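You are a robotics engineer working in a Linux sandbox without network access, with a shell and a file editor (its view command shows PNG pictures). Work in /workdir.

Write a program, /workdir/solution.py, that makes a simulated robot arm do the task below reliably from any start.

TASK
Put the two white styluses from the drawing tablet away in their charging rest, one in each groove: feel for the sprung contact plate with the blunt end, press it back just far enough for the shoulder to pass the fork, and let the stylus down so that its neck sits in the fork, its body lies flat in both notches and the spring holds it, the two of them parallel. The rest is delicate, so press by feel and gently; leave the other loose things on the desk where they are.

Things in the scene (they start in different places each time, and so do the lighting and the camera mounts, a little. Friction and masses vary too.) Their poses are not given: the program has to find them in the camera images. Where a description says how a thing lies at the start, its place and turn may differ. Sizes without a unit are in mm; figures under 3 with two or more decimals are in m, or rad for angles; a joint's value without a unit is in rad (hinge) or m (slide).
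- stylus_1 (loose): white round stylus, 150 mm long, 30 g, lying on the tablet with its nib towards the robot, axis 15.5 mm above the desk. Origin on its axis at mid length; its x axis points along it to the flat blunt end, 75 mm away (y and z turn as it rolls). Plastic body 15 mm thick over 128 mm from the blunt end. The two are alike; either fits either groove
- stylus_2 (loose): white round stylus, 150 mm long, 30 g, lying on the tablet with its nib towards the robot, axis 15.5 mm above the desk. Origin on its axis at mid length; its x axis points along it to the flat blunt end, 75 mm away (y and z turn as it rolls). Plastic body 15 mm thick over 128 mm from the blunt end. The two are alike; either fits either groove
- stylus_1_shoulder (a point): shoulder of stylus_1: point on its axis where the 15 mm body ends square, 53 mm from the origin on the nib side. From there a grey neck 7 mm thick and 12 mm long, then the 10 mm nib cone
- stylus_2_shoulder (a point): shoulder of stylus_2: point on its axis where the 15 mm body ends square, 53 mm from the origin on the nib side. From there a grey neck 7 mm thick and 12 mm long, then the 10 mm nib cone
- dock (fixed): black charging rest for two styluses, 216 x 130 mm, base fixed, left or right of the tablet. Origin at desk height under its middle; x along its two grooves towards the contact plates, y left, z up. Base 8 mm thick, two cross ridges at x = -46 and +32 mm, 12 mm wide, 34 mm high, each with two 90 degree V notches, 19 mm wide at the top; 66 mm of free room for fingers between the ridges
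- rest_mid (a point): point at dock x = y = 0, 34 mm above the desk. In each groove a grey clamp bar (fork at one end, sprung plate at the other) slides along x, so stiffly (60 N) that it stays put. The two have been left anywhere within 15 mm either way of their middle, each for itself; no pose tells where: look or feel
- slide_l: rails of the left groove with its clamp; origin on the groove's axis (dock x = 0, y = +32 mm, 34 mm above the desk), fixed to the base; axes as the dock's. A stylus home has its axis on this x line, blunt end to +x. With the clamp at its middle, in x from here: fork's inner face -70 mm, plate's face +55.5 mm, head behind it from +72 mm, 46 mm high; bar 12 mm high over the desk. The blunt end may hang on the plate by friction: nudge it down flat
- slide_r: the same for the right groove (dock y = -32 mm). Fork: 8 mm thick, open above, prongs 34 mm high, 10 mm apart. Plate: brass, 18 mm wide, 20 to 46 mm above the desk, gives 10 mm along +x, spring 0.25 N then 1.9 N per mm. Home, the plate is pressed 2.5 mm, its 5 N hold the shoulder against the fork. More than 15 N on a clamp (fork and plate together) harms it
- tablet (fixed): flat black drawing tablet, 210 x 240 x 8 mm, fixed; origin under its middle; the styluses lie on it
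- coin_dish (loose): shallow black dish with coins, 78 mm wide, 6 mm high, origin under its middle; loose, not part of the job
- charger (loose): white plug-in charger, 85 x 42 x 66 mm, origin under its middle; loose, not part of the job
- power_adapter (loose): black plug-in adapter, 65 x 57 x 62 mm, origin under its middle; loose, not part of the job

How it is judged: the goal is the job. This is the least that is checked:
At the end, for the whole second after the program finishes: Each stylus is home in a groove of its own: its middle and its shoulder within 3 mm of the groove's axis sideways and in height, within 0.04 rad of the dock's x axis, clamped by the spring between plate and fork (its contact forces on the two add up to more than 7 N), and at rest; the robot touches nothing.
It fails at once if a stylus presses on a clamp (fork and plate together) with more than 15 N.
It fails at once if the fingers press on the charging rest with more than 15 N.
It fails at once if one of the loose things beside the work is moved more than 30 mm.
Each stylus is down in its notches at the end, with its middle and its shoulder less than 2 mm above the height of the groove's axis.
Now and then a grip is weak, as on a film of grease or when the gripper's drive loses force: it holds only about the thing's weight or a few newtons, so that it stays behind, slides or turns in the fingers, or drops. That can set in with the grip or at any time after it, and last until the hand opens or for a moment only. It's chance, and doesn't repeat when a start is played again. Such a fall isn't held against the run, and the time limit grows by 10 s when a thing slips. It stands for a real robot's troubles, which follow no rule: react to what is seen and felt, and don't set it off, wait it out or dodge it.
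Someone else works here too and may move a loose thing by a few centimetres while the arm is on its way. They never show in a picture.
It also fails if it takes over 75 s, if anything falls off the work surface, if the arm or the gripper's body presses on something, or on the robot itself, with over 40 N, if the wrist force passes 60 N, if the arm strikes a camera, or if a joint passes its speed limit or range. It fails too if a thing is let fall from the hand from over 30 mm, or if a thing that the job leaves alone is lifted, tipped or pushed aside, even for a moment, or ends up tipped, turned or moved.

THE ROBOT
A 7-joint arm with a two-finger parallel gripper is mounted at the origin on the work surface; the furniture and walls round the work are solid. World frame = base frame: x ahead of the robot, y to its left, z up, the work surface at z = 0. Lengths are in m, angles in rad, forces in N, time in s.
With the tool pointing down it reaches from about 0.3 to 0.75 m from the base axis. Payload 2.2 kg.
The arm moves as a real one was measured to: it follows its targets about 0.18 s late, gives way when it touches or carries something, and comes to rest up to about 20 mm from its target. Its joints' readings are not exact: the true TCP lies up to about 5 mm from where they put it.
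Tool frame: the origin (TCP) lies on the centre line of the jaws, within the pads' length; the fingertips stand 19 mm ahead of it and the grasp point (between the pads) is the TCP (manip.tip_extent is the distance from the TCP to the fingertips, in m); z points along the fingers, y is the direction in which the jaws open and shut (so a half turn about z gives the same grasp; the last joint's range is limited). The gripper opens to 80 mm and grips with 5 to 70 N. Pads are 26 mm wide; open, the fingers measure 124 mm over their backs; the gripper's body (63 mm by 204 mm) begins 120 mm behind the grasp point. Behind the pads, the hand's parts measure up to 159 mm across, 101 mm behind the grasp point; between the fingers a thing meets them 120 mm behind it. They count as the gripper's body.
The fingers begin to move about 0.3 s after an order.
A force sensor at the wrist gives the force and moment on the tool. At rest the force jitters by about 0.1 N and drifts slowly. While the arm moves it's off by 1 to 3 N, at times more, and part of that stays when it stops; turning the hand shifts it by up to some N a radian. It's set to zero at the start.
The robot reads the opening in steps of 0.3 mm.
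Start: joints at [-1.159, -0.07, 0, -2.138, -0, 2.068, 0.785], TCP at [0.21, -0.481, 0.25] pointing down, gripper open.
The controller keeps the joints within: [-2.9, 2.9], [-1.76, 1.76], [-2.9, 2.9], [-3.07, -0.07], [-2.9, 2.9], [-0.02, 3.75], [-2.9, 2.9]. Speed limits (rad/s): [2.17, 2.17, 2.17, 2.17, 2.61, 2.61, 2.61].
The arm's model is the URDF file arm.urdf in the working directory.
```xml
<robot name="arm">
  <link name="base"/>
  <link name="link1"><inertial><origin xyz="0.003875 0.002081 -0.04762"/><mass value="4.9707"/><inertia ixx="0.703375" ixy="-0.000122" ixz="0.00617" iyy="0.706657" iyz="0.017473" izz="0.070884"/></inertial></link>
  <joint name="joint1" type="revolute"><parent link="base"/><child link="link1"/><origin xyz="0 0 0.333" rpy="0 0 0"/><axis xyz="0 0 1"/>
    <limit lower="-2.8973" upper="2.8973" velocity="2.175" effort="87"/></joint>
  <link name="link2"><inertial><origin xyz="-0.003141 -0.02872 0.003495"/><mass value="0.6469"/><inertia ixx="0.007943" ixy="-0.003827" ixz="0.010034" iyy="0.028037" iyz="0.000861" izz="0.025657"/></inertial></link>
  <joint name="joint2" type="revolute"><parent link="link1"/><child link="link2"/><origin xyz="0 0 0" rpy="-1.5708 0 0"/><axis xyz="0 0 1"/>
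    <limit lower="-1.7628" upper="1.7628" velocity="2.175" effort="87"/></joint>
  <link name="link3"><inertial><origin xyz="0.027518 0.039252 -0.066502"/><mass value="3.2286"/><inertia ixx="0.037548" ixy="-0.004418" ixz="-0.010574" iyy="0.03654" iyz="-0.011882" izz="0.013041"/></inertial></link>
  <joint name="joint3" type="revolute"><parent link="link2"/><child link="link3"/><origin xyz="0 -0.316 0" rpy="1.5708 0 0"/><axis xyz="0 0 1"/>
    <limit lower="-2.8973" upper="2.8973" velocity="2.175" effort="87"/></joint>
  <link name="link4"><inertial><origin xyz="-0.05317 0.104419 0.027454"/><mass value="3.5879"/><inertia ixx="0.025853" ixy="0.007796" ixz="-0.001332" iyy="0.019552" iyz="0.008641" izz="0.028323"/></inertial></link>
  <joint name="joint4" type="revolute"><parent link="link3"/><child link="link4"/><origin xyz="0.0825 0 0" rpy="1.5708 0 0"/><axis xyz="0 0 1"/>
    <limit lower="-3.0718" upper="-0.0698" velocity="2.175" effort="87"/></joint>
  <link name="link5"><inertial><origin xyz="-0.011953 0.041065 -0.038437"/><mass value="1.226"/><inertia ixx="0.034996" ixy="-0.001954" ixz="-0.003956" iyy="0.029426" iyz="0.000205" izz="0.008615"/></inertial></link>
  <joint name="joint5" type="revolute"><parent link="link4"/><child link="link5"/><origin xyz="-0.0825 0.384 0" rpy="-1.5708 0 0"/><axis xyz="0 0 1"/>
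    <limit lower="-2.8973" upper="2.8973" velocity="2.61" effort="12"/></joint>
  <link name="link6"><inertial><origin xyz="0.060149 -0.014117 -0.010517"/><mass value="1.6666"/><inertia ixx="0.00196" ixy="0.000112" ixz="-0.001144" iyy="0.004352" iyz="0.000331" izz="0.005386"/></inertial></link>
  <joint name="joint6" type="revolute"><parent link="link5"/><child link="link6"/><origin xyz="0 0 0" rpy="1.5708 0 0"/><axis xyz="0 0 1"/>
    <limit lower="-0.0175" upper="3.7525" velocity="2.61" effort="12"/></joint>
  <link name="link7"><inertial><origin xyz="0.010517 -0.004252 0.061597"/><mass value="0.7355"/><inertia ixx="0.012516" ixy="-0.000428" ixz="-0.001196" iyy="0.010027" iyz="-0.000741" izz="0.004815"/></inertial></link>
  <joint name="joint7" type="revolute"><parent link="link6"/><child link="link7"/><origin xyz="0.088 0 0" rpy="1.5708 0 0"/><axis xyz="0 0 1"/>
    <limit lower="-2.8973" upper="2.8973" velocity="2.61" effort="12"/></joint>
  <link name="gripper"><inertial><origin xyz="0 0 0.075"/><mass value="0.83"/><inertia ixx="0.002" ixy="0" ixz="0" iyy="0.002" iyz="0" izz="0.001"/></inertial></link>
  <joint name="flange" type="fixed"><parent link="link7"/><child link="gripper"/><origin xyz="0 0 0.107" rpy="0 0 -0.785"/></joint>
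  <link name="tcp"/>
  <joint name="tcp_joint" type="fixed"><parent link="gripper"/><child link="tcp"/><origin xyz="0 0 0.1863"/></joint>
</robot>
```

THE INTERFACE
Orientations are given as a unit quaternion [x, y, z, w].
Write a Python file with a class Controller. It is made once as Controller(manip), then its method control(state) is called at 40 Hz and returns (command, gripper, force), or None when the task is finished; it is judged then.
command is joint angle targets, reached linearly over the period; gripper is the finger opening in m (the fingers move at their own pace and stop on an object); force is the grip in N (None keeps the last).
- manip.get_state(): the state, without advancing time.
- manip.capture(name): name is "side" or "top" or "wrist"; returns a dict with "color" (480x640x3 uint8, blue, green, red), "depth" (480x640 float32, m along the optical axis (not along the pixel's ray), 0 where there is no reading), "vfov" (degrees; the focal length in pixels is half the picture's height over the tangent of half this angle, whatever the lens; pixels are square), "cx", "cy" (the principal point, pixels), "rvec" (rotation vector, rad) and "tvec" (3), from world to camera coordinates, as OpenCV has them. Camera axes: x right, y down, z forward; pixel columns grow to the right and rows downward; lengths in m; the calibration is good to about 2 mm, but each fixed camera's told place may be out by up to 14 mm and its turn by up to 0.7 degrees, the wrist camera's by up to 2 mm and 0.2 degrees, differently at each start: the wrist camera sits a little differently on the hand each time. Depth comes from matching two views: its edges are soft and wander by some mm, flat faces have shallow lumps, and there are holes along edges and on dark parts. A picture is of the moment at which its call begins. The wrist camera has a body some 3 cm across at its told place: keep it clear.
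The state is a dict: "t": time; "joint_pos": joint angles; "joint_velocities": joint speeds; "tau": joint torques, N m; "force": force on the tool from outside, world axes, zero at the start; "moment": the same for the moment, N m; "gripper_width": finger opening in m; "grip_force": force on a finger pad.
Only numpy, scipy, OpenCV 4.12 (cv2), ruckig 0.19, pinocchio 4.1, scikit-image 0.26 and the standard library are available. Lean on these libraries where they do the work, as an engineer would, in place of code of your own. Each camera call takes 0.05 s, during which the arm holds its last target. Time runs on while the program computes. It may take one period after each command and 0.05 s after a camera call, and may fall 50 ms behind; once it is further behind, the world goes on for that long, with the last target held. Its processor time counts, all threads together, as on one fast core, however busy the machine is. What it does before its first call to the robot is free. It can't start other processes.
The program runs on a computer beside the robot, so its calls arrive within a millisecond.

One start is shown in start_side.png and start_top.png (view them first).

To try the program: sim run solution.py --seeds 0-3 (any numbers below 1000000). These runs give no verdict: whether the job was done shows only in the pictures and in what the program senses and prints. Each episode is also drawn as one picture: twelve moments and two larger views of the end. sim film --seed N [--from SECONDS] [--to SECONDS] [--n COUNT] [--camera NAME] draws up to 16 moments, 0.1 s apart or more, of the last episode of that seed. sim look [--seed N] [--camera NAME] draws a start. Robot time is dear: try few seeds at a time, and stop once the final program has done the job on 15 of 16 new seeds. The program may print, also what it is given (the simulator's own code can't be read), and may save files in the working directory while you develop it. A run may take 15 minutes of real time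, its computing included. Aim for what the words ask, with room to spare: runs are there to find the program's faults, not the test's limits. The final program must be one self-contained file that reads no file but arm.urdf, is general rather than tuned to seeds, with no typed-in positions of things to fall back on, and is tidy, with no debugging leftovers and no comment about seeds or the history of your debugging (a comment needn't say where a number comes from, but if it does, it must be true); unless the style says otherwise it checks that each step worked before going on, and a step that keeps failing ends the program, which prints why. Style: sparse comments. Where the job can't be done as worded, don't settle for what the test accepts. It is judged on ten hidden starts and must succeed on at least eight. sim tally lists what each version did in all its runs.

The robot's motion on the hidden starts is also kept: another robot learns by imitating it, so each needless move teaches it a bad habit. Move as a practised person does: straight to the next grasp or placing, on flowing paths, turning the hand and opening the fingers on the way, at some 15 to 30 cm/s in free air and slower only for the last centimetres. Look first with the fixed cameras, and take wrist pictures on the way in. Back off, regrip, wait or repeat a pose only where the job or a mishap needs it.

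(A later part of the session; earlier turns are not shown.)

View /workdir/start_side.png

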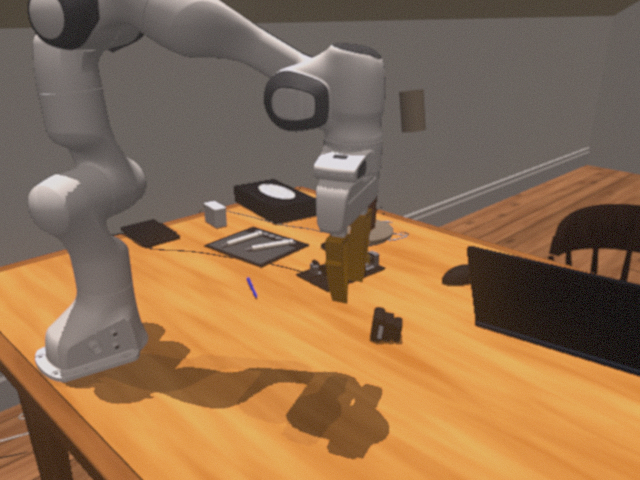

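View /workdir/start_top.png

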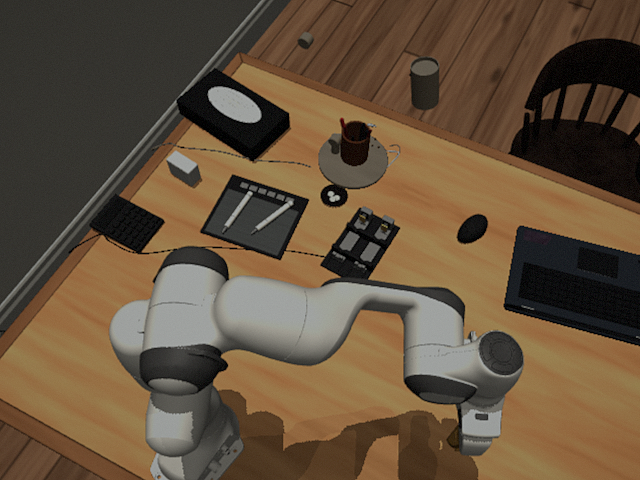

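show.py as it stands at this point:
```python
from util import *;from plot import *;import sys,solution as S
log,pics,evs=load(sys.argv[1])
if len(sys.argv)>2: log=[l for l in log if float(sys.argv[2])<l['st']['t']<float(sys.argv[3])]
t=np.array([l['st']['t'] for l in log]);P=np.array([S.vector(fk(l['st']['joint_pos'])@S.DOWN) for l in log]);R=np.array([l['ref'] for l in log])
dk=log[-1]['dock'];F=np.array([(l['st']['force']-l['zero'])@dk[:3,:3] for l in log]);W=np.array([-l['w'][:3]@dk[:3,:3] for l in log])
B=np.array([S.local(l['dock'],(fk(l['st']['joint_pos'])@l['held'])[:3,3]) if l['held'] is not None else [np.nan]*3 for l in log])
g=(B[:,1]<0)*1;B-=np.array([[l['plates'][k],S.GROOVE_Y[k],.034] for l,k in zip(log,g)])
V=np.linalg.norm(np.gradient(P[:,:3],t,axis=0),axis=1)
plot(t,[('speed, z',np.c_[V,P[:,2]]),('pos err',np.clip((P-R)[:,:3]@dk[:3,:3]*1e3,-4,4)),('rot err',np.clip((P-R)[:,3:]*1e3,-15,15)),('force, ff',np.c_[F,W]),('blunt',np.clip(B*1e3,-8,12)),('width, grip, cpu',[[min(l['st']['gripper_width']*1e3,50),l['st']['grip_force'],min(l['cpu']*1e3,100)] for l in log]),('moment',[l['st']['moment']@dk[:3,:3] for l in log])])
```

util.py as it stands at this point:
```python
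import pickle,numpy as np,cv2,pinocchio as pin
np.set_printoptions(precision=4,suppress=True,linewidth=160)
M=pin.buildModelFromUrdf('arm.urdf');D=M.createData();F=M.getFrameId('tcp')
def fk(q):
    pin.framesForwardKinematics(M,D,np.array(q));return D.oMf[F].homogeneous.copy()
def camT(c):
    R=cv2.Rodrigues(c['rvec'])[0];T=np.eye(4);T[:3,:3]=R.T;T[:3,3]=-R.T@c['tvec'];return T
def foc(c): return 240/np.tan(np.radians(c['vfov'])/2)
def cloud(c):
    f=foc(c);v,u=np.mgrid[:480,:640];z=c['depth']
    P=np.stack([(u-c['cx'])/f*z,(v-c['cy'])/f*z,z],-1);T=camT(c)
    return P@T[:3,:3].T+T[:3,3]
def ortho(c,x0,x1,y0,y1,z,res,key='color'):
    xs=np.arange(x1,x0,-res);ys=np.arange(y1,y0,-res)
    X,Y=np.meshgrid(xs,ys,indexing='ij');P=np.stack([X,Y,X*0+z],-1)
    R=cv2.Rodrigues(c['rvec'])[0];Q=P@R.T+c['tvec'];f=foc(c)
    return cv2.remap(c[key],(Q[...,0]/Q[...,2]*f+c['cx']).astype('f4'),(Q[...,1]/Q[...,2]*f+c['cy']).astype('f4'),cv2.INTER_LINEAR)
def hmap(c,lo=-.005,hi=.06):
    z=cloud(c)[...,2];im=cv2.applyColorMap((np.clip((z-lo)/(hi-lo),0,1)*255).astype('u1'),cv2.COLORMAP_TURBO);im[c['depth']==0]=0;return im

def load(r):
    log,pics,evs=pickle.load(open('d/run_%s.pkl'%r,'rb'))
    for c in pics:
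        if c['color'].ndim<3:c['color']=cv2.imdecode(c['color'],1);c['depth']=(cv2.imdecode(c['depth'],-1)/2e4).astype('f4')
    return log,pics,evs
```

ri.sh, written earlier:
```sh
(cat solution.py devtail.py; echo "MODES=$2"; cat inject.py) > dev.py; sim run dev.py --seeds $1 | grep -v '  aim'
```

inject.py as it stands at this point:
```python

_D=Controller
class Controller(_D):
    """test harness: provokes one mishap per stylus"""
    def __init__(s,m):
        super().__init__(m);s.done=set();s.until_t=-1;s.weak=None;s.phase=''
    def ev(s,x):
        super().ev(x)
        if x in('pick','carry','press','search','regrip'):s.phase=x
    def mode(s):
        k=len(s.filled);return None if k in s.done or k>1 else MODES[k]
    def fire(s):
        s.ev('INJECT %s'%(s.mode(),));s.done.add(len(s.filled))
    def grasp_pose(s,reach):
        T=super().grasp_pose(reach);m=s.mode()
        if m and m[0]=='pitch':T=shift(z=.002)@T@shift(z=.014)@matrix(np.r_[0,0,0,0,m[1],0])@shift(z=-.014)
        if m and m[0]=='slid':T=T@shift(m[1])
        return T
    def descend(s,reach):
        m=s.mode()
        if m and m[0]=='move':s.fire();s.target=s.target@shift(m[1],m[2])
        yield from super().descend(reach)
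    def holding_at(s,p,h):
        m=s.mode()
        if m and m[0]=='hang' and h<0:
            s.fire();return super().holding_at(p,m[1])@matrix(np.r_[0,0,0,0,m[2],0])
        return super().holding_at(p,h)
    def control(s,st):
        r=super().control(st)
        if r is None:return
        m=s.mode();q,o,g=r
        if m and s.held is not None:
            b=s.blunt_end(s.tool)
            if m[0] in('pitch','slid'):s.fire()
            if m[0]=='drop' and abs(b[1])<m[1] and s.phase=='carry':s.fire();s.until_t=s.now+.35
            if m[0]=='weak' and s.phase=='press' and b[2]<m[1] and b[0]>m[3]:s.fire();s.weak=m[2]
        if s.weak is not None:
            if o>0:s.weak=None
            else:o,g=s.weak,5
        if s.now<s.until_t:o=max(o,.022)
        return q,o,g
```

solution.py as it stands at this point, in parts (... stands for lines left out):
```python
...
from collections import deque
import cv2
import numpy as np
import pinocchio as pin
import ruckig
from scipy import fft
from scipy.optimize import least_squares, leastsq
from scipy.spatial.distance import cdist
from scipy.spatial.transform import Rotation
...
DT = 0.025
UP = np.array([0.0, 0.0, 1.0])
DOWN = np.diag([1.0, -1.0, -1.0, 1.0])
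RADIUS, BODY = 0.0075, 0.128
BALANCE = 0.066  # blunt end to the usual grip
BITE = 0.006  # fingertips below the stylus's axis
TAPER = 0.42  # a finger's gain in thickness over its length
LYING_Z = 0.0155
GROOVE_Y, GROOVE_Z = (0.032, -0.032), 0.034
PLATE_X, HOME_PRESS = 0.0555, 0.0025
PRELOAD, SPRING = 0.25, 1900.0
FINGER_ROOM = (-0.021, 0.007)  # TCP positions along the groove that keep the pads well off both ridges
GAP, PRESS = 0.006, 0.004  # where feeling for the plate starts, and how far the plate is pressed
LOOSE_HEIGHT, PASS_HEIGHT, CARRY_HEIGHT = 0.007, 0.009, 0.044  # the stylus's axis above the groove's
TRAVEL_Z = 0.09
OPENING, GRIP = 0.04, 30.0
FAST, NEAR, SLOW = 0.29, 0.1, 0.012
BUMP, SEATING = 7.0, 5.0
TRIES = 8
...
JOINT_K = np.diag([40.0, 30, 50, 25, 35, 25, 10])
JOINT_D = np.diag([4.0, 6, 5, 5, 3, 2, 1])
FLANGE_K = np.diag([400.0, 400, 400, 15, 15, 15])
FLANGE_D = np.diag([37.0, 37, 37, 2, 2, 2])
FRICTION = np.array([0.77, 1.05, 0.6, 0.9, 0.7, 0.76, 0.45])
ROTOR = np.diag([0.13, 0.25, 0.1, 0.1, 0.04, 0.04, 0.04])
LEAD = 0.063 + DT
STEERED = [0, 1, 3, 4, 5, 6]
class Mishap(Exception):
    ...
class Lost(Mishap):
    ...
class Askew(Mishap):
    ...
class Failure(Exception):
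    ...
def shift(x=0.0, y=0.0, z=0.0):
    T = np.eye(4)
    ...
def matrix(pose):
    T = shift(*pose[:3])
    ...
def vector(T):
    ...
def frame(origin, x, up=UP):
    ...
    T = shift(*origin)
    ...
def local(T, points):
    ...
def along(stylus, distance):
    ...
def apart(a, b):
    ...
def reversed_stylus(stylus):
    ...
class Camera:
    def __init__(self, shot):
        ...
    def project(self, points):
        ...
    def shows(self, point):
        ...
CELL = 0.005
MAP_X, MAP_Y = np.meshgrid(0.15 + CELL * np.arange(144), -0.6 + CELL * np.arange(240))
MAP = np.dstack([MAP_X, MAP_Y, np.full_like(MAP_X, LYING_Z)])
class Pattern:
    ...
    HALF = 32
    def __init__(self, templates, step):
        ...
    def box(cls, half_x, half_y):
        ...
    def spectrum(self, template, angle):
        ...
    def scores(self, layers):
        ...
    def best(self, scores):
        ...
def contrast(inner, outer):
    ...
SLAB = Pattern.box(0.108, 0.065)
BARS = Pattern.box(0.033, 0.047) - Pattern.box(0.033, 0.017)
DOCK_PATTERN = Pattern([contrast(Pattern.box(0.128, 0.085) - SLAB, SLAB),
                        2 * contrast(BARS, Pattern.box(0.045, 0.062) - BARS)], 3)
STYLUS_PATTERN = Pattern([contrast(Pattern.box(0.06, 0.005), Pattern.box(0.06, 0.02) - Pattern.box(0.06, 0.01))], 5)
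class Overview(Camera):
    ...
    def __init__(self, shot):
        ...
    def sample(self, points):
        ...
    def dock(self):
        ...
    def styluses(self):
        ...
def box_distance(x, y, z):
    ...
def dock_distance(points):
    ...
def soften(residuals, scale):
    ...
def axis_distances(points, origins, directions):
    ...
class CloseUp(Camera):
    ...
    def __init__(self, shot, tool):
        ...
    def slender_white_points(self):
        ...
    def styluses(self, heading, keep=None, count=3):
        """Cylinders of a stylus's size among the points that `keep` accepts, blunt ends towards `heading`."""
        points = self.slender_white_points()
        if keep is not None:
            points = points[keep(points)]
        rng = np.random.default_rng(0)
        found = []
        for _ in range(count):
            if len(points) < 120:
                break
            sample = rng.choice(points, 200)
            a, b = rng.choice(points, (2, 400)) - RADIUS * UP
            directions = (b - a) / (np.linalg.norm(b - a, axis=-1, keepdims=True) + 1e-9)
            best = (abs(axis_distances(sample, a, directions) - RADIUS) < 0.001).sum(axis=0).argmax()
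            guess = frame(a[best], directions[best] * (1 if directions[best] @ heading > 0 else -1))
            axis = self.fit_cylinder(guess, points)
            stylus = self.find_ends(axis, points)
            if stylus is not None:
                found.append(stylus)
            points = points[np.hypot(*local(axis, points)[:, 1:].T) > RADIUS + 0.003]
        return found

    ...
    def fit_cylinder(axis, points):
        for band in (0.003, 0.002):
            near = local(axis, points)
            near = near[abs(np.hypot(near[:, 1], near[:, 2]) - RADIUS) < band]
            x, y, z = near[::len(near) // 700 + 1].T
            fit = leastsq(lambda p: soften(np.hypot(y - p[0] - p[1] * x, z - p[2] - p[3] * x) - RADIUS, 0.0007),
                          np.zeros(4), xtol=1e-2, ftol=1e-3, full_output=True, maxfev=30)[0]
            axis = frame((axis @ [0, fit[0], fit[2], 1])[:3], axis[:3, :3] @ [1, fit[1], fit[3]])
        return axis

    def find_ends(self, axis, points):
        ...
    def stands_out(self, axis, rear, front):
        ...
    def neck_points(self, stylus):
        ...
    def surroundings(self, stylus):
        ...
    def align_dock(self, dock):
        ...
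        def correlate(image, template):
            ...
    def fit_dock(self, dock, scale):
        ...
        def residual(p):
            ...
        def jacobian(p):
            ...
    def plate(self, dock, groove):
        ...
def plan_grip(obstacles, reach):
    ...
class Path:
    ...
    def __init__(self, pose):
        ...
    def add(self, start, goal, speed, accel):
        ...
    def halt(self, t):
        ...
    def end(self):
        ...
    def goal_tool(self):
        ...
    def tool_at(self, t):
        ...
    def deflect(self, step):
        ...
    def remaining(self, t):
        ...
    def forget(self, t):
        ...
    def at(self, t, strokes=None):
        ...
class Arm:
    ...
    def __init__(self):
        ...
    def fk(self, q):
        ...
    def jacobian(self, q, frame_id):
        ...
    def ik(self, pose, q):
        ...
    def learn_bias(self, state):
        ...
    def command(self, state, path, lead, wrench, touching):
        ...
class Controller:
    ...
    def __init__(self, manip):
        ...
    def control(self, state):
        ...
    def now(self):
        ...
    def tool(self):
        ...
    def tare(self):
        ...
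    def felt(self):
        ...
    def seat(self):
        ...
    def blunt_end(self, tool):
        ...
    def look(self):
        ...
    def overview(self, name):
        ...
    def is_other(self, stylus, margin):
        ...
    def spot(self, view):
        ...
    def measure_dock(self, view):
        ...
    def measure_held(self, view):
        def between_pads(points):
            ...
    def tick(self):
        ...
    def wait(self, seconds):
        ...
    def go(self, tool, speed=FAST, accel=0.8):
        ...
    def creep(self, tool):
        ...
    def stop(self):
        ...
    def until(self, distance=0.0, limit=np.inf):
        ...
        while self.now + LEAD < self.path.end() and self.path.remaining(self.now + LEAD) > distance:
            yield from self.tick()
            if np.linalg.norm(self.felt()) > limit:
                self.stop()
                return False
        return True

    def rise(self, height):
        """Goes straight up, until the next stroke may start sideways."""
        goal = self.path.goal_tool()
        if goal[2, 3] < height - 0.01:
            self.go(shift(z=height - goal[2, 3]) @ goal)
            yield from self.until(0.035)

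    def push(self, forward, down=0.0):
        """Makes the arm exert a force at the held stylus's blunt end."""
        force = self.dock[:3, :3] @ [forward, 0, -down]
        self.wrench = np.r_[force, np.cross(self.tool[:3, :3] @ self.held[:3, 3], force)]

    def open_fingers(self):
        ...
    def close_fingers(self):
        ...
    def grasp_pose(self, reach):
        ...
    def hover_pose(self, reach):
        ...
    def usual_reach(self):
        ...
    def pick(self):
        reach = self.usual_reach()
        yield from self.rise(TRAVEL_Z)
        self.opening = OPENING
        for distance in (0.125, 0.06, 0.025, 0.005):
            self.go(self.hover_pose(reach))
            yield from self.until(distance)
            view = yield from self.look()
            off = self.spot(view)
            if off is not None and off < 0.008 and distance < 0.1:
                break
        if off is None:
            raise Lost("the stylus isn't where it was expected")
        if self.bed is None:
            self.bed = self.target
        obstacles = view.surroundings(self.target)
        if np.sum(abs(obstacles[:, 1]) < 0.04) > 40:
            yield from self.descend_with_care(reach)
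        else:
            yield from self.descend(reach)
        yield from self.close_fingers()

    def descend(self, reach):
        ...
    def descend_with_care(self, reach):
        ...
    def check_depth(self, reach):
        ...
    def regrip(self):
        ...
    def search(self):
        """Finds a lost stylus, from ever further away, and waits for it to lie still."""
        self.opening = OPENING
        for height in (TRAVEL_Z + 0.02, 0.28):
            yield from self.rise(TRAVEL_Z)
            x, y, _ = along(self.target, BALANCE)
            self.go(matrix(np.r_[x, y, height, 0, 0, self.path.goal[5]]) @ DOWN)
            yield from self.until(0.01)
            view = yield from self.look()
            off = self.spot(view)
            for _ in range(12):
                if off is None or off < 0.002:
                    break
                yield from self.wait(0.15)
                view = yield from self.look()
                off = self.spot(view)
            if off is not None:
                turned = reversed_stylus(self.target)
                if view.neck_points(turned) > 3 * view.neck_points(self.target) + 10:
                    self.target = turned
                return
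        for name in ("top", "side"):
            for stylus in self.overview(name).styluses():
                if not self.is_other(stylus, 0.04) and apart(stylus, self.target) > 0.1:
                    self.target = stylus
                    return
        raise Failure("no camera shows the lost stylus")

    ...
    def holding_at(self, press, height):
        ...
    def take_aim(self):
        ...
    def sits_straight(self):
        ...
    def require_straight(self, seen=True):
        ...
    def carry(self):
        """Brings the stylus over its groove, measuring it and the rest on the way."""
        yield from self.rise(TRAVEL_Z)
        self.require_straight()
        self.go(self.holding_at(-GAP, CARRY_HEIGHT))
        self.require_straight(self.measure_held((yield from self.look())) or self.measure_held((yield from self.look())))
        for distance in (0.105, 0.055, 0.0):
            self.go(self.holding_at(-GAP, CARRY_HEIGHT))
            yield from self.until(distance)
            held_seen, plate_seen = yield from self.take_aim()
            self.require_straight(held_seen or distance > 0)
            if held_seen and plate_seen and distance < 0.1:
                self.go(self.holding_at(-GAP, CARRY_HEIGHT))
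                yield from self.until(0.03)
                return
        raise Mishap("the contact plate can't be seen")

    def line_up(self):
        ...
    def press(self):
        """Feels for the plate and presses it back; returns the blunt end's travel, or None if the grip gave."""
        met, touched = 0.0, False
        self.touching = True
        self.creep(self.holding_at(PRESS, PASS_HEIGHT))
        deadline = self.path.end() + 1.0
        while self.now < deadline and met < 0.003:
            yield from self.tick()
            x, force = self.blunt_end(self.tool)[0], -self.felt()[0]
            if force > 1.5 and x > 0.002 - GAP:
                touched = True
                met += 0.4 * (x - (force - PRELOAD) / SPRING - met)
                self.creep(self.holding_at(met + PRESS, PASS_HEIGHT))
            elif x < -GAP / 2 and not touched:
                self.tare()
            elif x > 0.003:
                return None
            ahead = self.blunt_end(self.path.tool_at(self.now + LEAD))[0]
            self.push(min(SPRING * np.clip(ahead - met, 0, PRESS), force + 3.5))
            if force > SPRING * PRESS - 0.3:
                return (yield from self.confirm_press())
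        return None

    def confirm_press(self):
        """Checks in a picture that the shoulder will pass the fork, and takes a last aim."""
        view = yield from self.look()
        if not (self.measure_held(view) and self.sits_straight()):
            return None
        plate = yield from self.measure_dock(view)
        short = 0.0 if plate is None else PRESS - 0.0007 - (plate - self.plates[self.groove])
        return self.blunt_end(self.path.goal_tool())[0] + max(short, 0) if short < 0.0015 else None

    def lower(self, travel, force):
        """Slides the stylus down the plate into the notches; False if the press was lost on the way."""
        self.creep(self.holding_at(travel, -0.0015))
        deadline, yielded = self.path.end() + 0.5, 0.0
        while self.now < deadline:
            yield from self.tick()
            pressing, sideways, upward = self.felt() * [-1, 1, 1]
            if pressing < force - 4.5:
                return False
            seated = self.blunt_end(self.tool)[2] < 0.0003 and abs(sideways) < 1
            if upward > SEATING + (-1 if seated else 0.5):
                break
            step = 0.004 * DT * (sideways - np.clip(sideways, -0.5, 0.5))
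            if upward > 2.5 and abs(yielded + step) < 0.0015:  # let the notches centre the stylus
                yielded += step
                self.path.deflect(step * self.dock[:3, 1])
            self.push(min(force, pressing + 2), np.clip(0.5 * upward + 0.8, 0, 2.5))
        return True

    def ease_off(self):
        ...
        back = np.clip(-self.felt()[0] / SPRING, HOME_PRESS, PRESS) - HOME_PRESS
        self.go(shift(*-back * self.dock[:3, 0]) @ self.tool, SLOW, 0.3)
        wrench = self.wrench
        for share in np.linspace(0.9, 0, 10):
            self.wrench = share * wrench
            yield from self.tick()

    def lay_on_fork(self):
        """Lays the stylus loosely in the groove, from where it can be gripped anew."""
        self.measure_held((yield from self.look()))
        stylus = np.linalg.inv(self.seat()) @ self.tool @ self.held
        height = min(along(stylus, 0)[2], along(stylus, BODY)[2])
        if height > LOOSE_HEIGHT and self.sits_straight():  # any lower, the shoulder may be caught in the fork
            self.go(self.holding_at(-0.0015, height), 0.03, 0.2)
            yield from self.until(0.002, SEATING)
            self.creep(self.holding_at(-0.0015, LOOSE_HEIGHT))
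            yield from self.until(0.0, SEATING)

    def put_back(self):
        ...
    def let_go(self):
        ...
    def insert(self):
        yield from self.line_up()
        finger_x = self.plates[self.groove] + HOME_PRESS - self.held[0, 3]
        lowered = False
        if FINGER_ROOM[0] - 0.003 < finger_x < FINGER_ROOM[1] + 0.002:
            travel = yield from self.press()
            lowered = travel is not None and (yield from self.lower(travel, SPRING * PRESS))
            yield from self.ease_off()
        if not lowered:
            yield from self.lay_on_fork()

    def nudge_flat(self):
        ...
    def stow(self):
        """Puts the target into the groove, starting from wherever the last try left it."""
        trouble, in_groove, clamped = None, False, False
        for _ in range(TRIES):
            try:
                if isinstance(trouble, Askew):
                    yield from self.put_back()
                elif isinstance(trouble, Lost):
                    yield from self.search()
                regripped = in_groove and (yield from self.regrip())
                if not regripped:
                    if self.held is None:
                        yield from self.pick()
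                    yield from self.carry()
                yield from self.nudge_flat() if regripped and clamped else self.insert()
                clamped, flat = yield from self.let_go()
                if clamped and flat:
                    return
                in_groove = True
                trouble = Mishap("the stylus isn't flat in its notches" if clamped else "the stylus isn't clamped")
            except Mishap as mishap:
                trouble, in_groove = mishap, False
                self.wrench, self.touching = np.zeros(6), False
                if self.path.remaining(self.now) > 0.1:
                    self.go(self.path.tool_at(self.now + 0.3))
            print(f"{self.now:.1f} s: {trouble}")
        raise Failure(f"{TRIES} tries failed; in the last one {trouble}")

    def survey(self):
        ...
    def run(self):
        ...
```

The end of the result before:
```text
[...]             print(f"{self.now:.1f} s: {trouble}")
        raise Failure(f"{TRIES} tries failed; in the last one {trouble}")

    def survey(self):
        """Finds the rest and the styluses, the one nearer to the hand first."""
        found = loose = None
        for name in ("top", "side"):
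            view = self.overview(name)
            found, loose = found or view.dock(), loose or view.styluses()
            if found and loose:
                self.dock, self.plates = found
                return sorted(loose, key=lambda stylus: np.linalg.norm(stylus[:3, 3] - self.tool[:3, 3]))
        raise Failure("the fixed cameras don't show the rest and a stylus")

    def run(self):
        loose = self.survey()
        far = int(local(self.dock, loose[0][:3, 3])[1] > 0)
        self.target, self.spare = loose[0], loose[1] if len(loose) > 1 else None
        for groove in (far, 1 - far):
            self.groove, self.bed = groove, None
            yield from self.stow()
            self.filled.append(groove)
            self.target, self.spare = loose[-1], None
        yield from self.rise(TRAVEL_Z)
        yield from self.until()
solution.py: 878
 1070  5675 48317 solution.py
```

```bash
cd /workdir; python show.py 22 21 32; python -c "
from util import *
print('\n'.join(e for e in load(22)[2] if float(e.split()[0])>23))
print('\n'.join(e for e in load(23)[2] if float(e.split()[0])>28))"
```

View /workdir/m.png

```text
23.02 lay_on_fork
23.62   INSPECT [False, False] blunt [-1.6 -0.2 -1.6] shoulder [-129.4   -0.2    5.1] plate 0.0
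23.62 regrip
25.20   aim (True, True) dock [528.4 169.4   3.6  -7.5   0.2 287.5] plates [54.8 60. ] held [ 68.5   1.5 -11.    0.    2.6  -5.5]
25.62 press
26.57   press -> None F [-0.9 -0.2 -0.4] blunt [ 3.4 -0.3 10. ]
26.82 lay_on_fork
27.48   INSPECT [False, False] blunt [-1.8 -0.3 -1.5] shoulder [-129.6   -0.3    5.2] plate -0.0
27.48 regrip
28.98   aim (True, True) dock [528.3 169.8   3.6  -8.    0.6 286.4] plates [54.8 60.2] held [ 68.1   1.4 -11.    0.    0.9  -3.6]
29.40 press
30.57   press -> 0.003220733951066858 F [-7.6  0.4 -0.1] blunt [ 3.2 -0.6  8.5]
31.75   lower -> True F [-7.5 -0.3  4.1] blunt [ 3.2 -0.2 -0.1]
32.58   INSPECT [True, True] blunt [1.4 0.3 0.2] shoulder [-126.6   -0.5   -0.6] plate 2.2
28.23 carry
28.60   aim (True, True) dock [ 598.9 -227.2    4.1  -13.8   -1.6 -191.2] plates [68.4 62.7] held [ 72.4   1.9 -13.7   0.    8.8   3.2]
28.73   aim (True, True) dock [ 598.7 -227.5    4.   -13.3   -1.2 -191.4] plates [68.4 62.7] held [ 72.4   1.6 -13.4   0.    5.9  -0.6]
29.48   aim (True, True) dock [ 598.5 -227.6    3.9  -12.5   -1.9 -190.9] plates [68.5 62.7] held [ 72.4   1.8 -13.4  -0.    5.6   2.2]
29.60 press
30.90   press -> 0.0041468902946848706 F [-7.3 -0.   0.4] blunt [ 3.9 -1.5  8.7]
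32.15   lower -> True F [-8.2  0.3  5.8] blunt [ 3.9 -0.4  0.7]
32.98   INSPECT [True, True] blunt [ 2.5 -0.8  0.8] shoulder [-125.5   -0.3    0.1] plate 2.8
```

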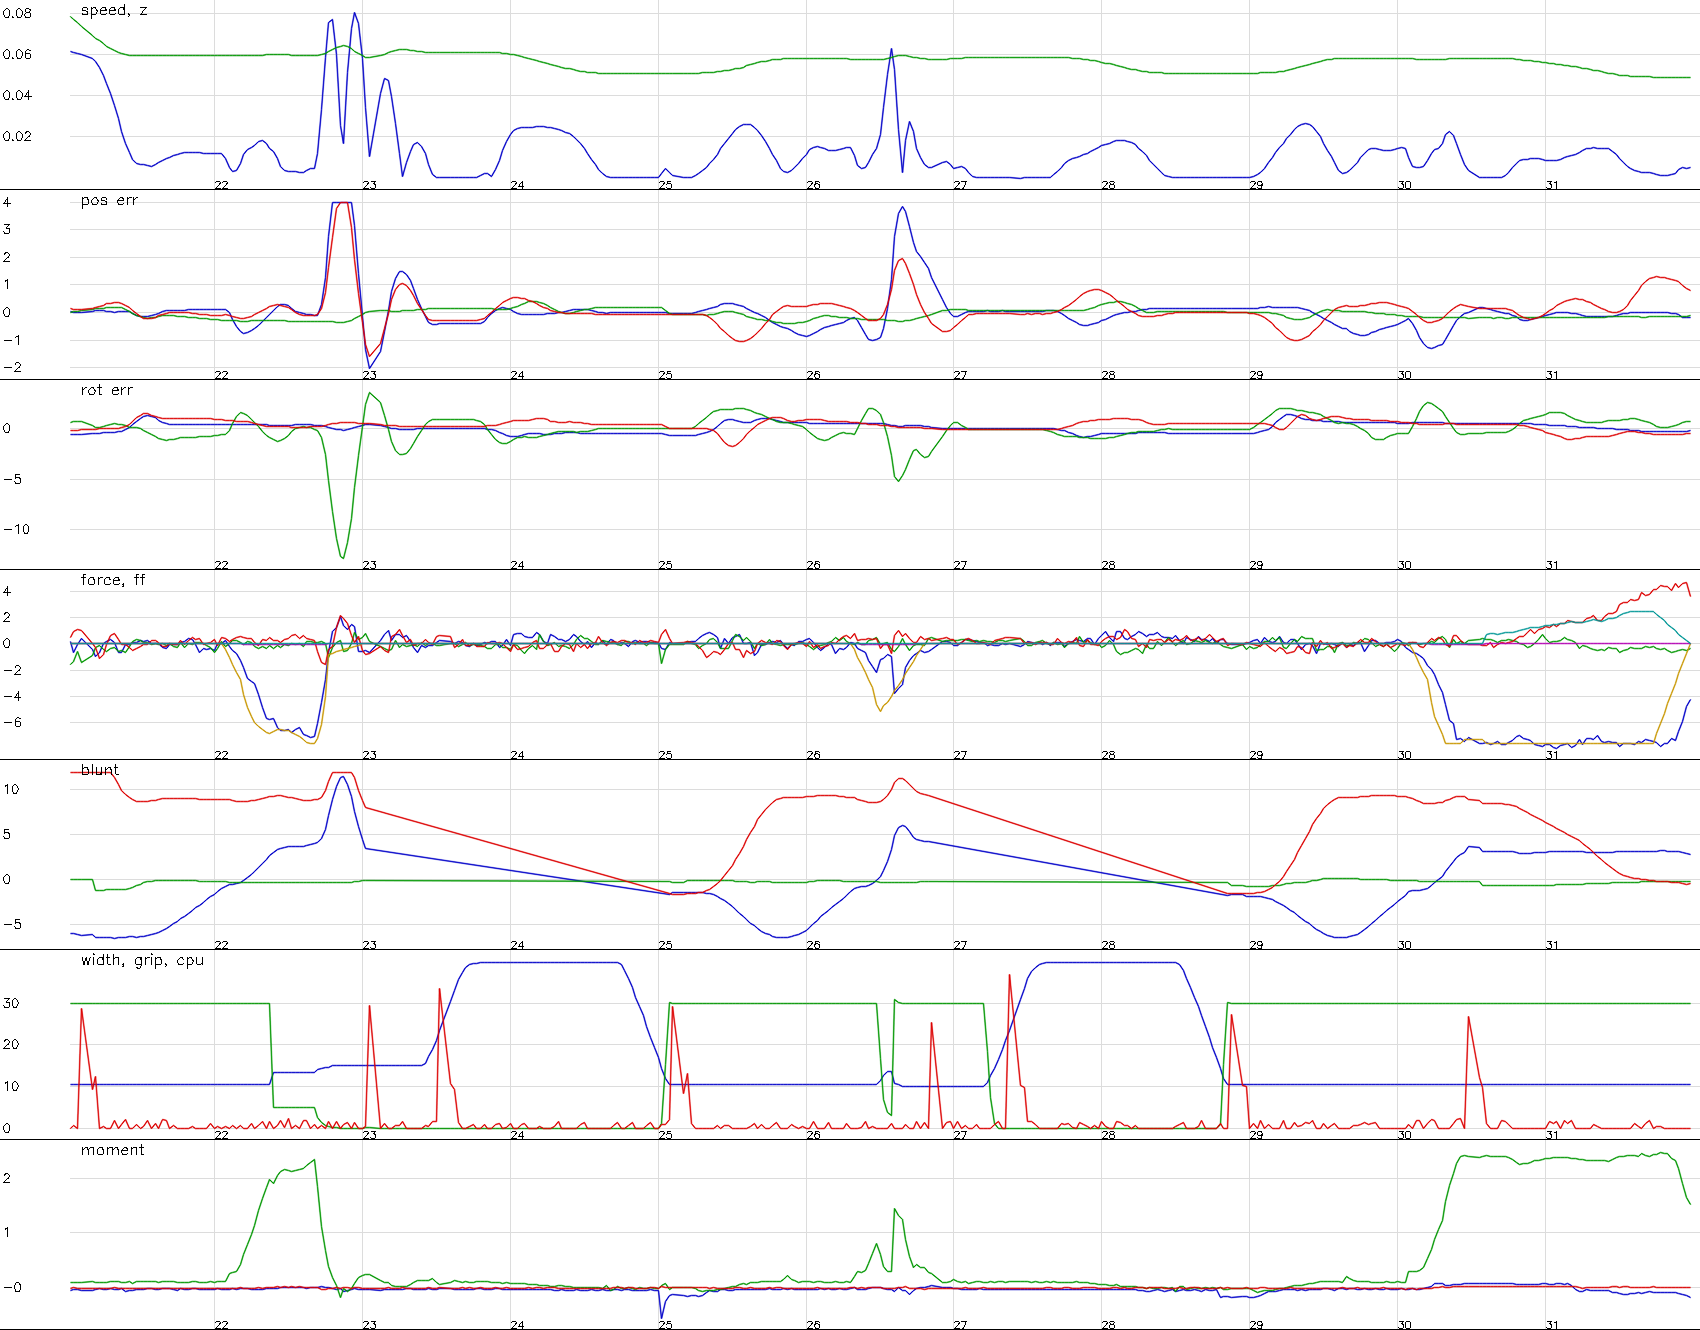

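```bash
cd /workdir; python - <<'E'
s=open('solution.py').read()
def rep(a,b,n=1):
    global s
    assert s.count(a)==n,a
    s=s.replace(a,b)
rep('''        met, touched = 0.0, False
''','''        met = strongest = 0.0
''')
rep('''            if force > 1.5 and x > 0.002 - GAP:
                touched = True
''','''            if strongest > 3 and force < strongest - 2.5:
                return None
            if force > 1.5 and x > 0.002 - GAP:
                strongest = max(strongest, force)
''')
rep('x < -GAP / 2 and not touched','x < -GAP / 2 and not strongest')
rep('''        return self.blunt_end(self.path.goal_tool())[0] + max(short, 0) if short < 0.0015 else None
''','''        if short > 0.0015:
            return None
        travel = self.blunt_end(self.path.goal_tool())[0] + max(short, 0)
        self.creep(self.holding_at(travel, PASS_HEIGHT))
        return travel
''')
rep('pressing < force - 4.5','pressing < force - 3.5')
rep('''    def lay_on_fork(self):''','''    def go_slack(self):
        """Stops pressing and follows the hand, which lunges when the grip gives."""
        self.wrench = np.zeros(6)
        for _ in range(8):
            self.path = Path(vector(self.tool @ DOWN))
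            yield from self.tick()

    def lay_on_fork(self):''')
rep('''        lowered = False
        if FINGER_ROOM[0] - 0.003 < finger_x < FINGER_ROOM[1] + 0.002:
            travel = yield from self.press()
            lowered = travel is not None and (yield from self.lower(travel, SPRING * PRESS))
            yield from self.ease_off()
        if not lowered:
            yield from self.lay_on_fork()
''','''        if FINGER_ROOM[0] - 0.003 < finger_x < FINGER_ROOM[1] + 0.002:
            travel = yield from self.press()
            if travel is not None and (yield from self.lower(travel, SPRING * PRESS)):
                yield from self.ease_off()
                return
            yield from self.go_slack()
        yield from self.lay_on_fork()
''')
rep('''        self.require_straight(self.measure_held((yield from self.look())) or self.measure_held((yield from self.look())))
''','''        held_seen = self.measure_held((yield from self.look()))
        self.require_straight(held_seen or self.measure_held((yield from self.look())))
''')
rep('''            directions = (b - a) / (np.linalg.norm(b - a, axis=-1, keepdims=True) + 1e-9)
            best = (abs(axis_distances(sample, a, directions) - RADIUS) < 0.001).sum(axis=0).argmax()
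''','''            spans = np.linalg.norm(b - a, axis=1)
            directions = (b - a) / (spans[:, None] + 1e-9)
            votes = (abs(axis_distances(sample, a, directions) - RADIUS) < 0.001).sum(axis=0) * (spans > 0.01)
            best = votes.argmax()
            if votes[best] == 0:
                break
''')
rep('''            x, y, z = near[::len''','''            if len(near) < 20:
                break
            x, y, z = near[::len''')
rep('''        yield from self.nudge_flat() if regripped and clamped else self.insert()''','''        yield from (self.nudge_flat() if regripped and clamped else self.insert())''')
rep('''    def rise(self, height):
        """Goes straight up, until the next stroke may start sideways."""
        goal = self.path.goal_tool()
        if goal[2, 3] < height - 0.01:
            self.go(shift(z=height - goal[2, 3]) @ goal)''','''    def rise(self):
        """Goes straight up, until the next stroke may start sideways."""
        goal = self.path.goal_tool()
        if goal[2, 3] < TRAVEL_Z - 0.01:
            self.go(shift(z=TRAVEL_Z - goal[2, 3]) @ goal)''')
s=s.replace('self.rise(TRAVEL_Z)','self.rise()')
rep('def push(self, forward, down=0.0)','def push(self, forward, down=0.0)')
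open('solution.py','w').write(s)
d=open('inject.py').read()
d=d.replace("        if s.weak is not None:","""            if m[0]=='blip' and s.phase=='press' and b[2]<m[1] and b[0]>m[2]:s.fire();s.blip=s.now+m[3]
        if s.now<getattr(s,'blip',-1):g=0.5
        if s.weak is not None:""")
open('inject.py','w').write(d)
E
awk 'length>120{print FNR}' solution.py; sh ri.sh 22 "[('weak',.02,.0149,.002),('weak',.006,.0149,.002)]" | cut -c1-150; python show.py 24 6 27
```

View /workdir/m.png

```text
seed 22: ran (29.6 s, 0.2 s of it while the program computed)
  peaks (forces smoothed over 0.04 s; joint_speed as a share of its limit): {'wrist_N': 9.46, 'joint_speed': 0.35}
  printed:
    10.2 s: the stylus isn't clamped
    24.1 s: the stylus isn't flat in its notches
    d/run_24.pkl
    0.05 pick
    4.03 carry
    6.67 press
    7.65 INJECT ('weak', 0.02, 0.0149, 0.002)
    8.03   press -> None F [-3.   0.7 -0.3] blunt [ 5.6 -0.3  9.7]
    8.22 lay_on_fork
    10.15   INSPECT [False, False] blunt [-0.9 -0.2 -0.9] shoulder [-128.8   -0.3    5.2] plate 0.3
    10.15 regrip
    11.97 press
    13.15   press -> 0.0033946202250560126 F [-7.5 -0.  -0.1] blunt [ 3.5 -0.2  8.6]
    14.25   lower -> True F [-8.5  0.4  4.5] blunt [ 3.5  0.3 -0.4]
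    15.07   INSPECT [True, True] blunt [ 1.4  0.5 -0.1] shoulder [-126.6   -0.6   -0.6] plate 2.7
    15.07 pick
    18.40 carry
    21.20 press
    22.40   press -> 0.002899292936952751 F [-7.4  0.4 -0.1] blunt [ 2.9 -0.4  8.5]
    22.93 INJECT ('weak', 0.006, 0.0149, 0.002)
    23.30   lower -> False F [-2.2  0.8  0.1] blunt [ 5.5 -0.5  3. ]
    23.50 lay_on_fork
    24.10   INSPECT [True, False] blunt [ 1.6 -0.8  5.5] shoulder [-126.3   -0.9   -0.6] plate 2.4
    24.10 regrip
    25.27 nudge_flat
    26.60   lower -> True F [-2.2  0.4  4.2] blunt [1.9 0.2 0.1]
    27.43   INSPECT [True, True] blunt [ 0.9  0.5 -0.3] shoulder [-127.1    0.3   -0.4] plate 2.3
seed 22 drawn, picture: /workdir/pics/film_35_22.png
1 run
```

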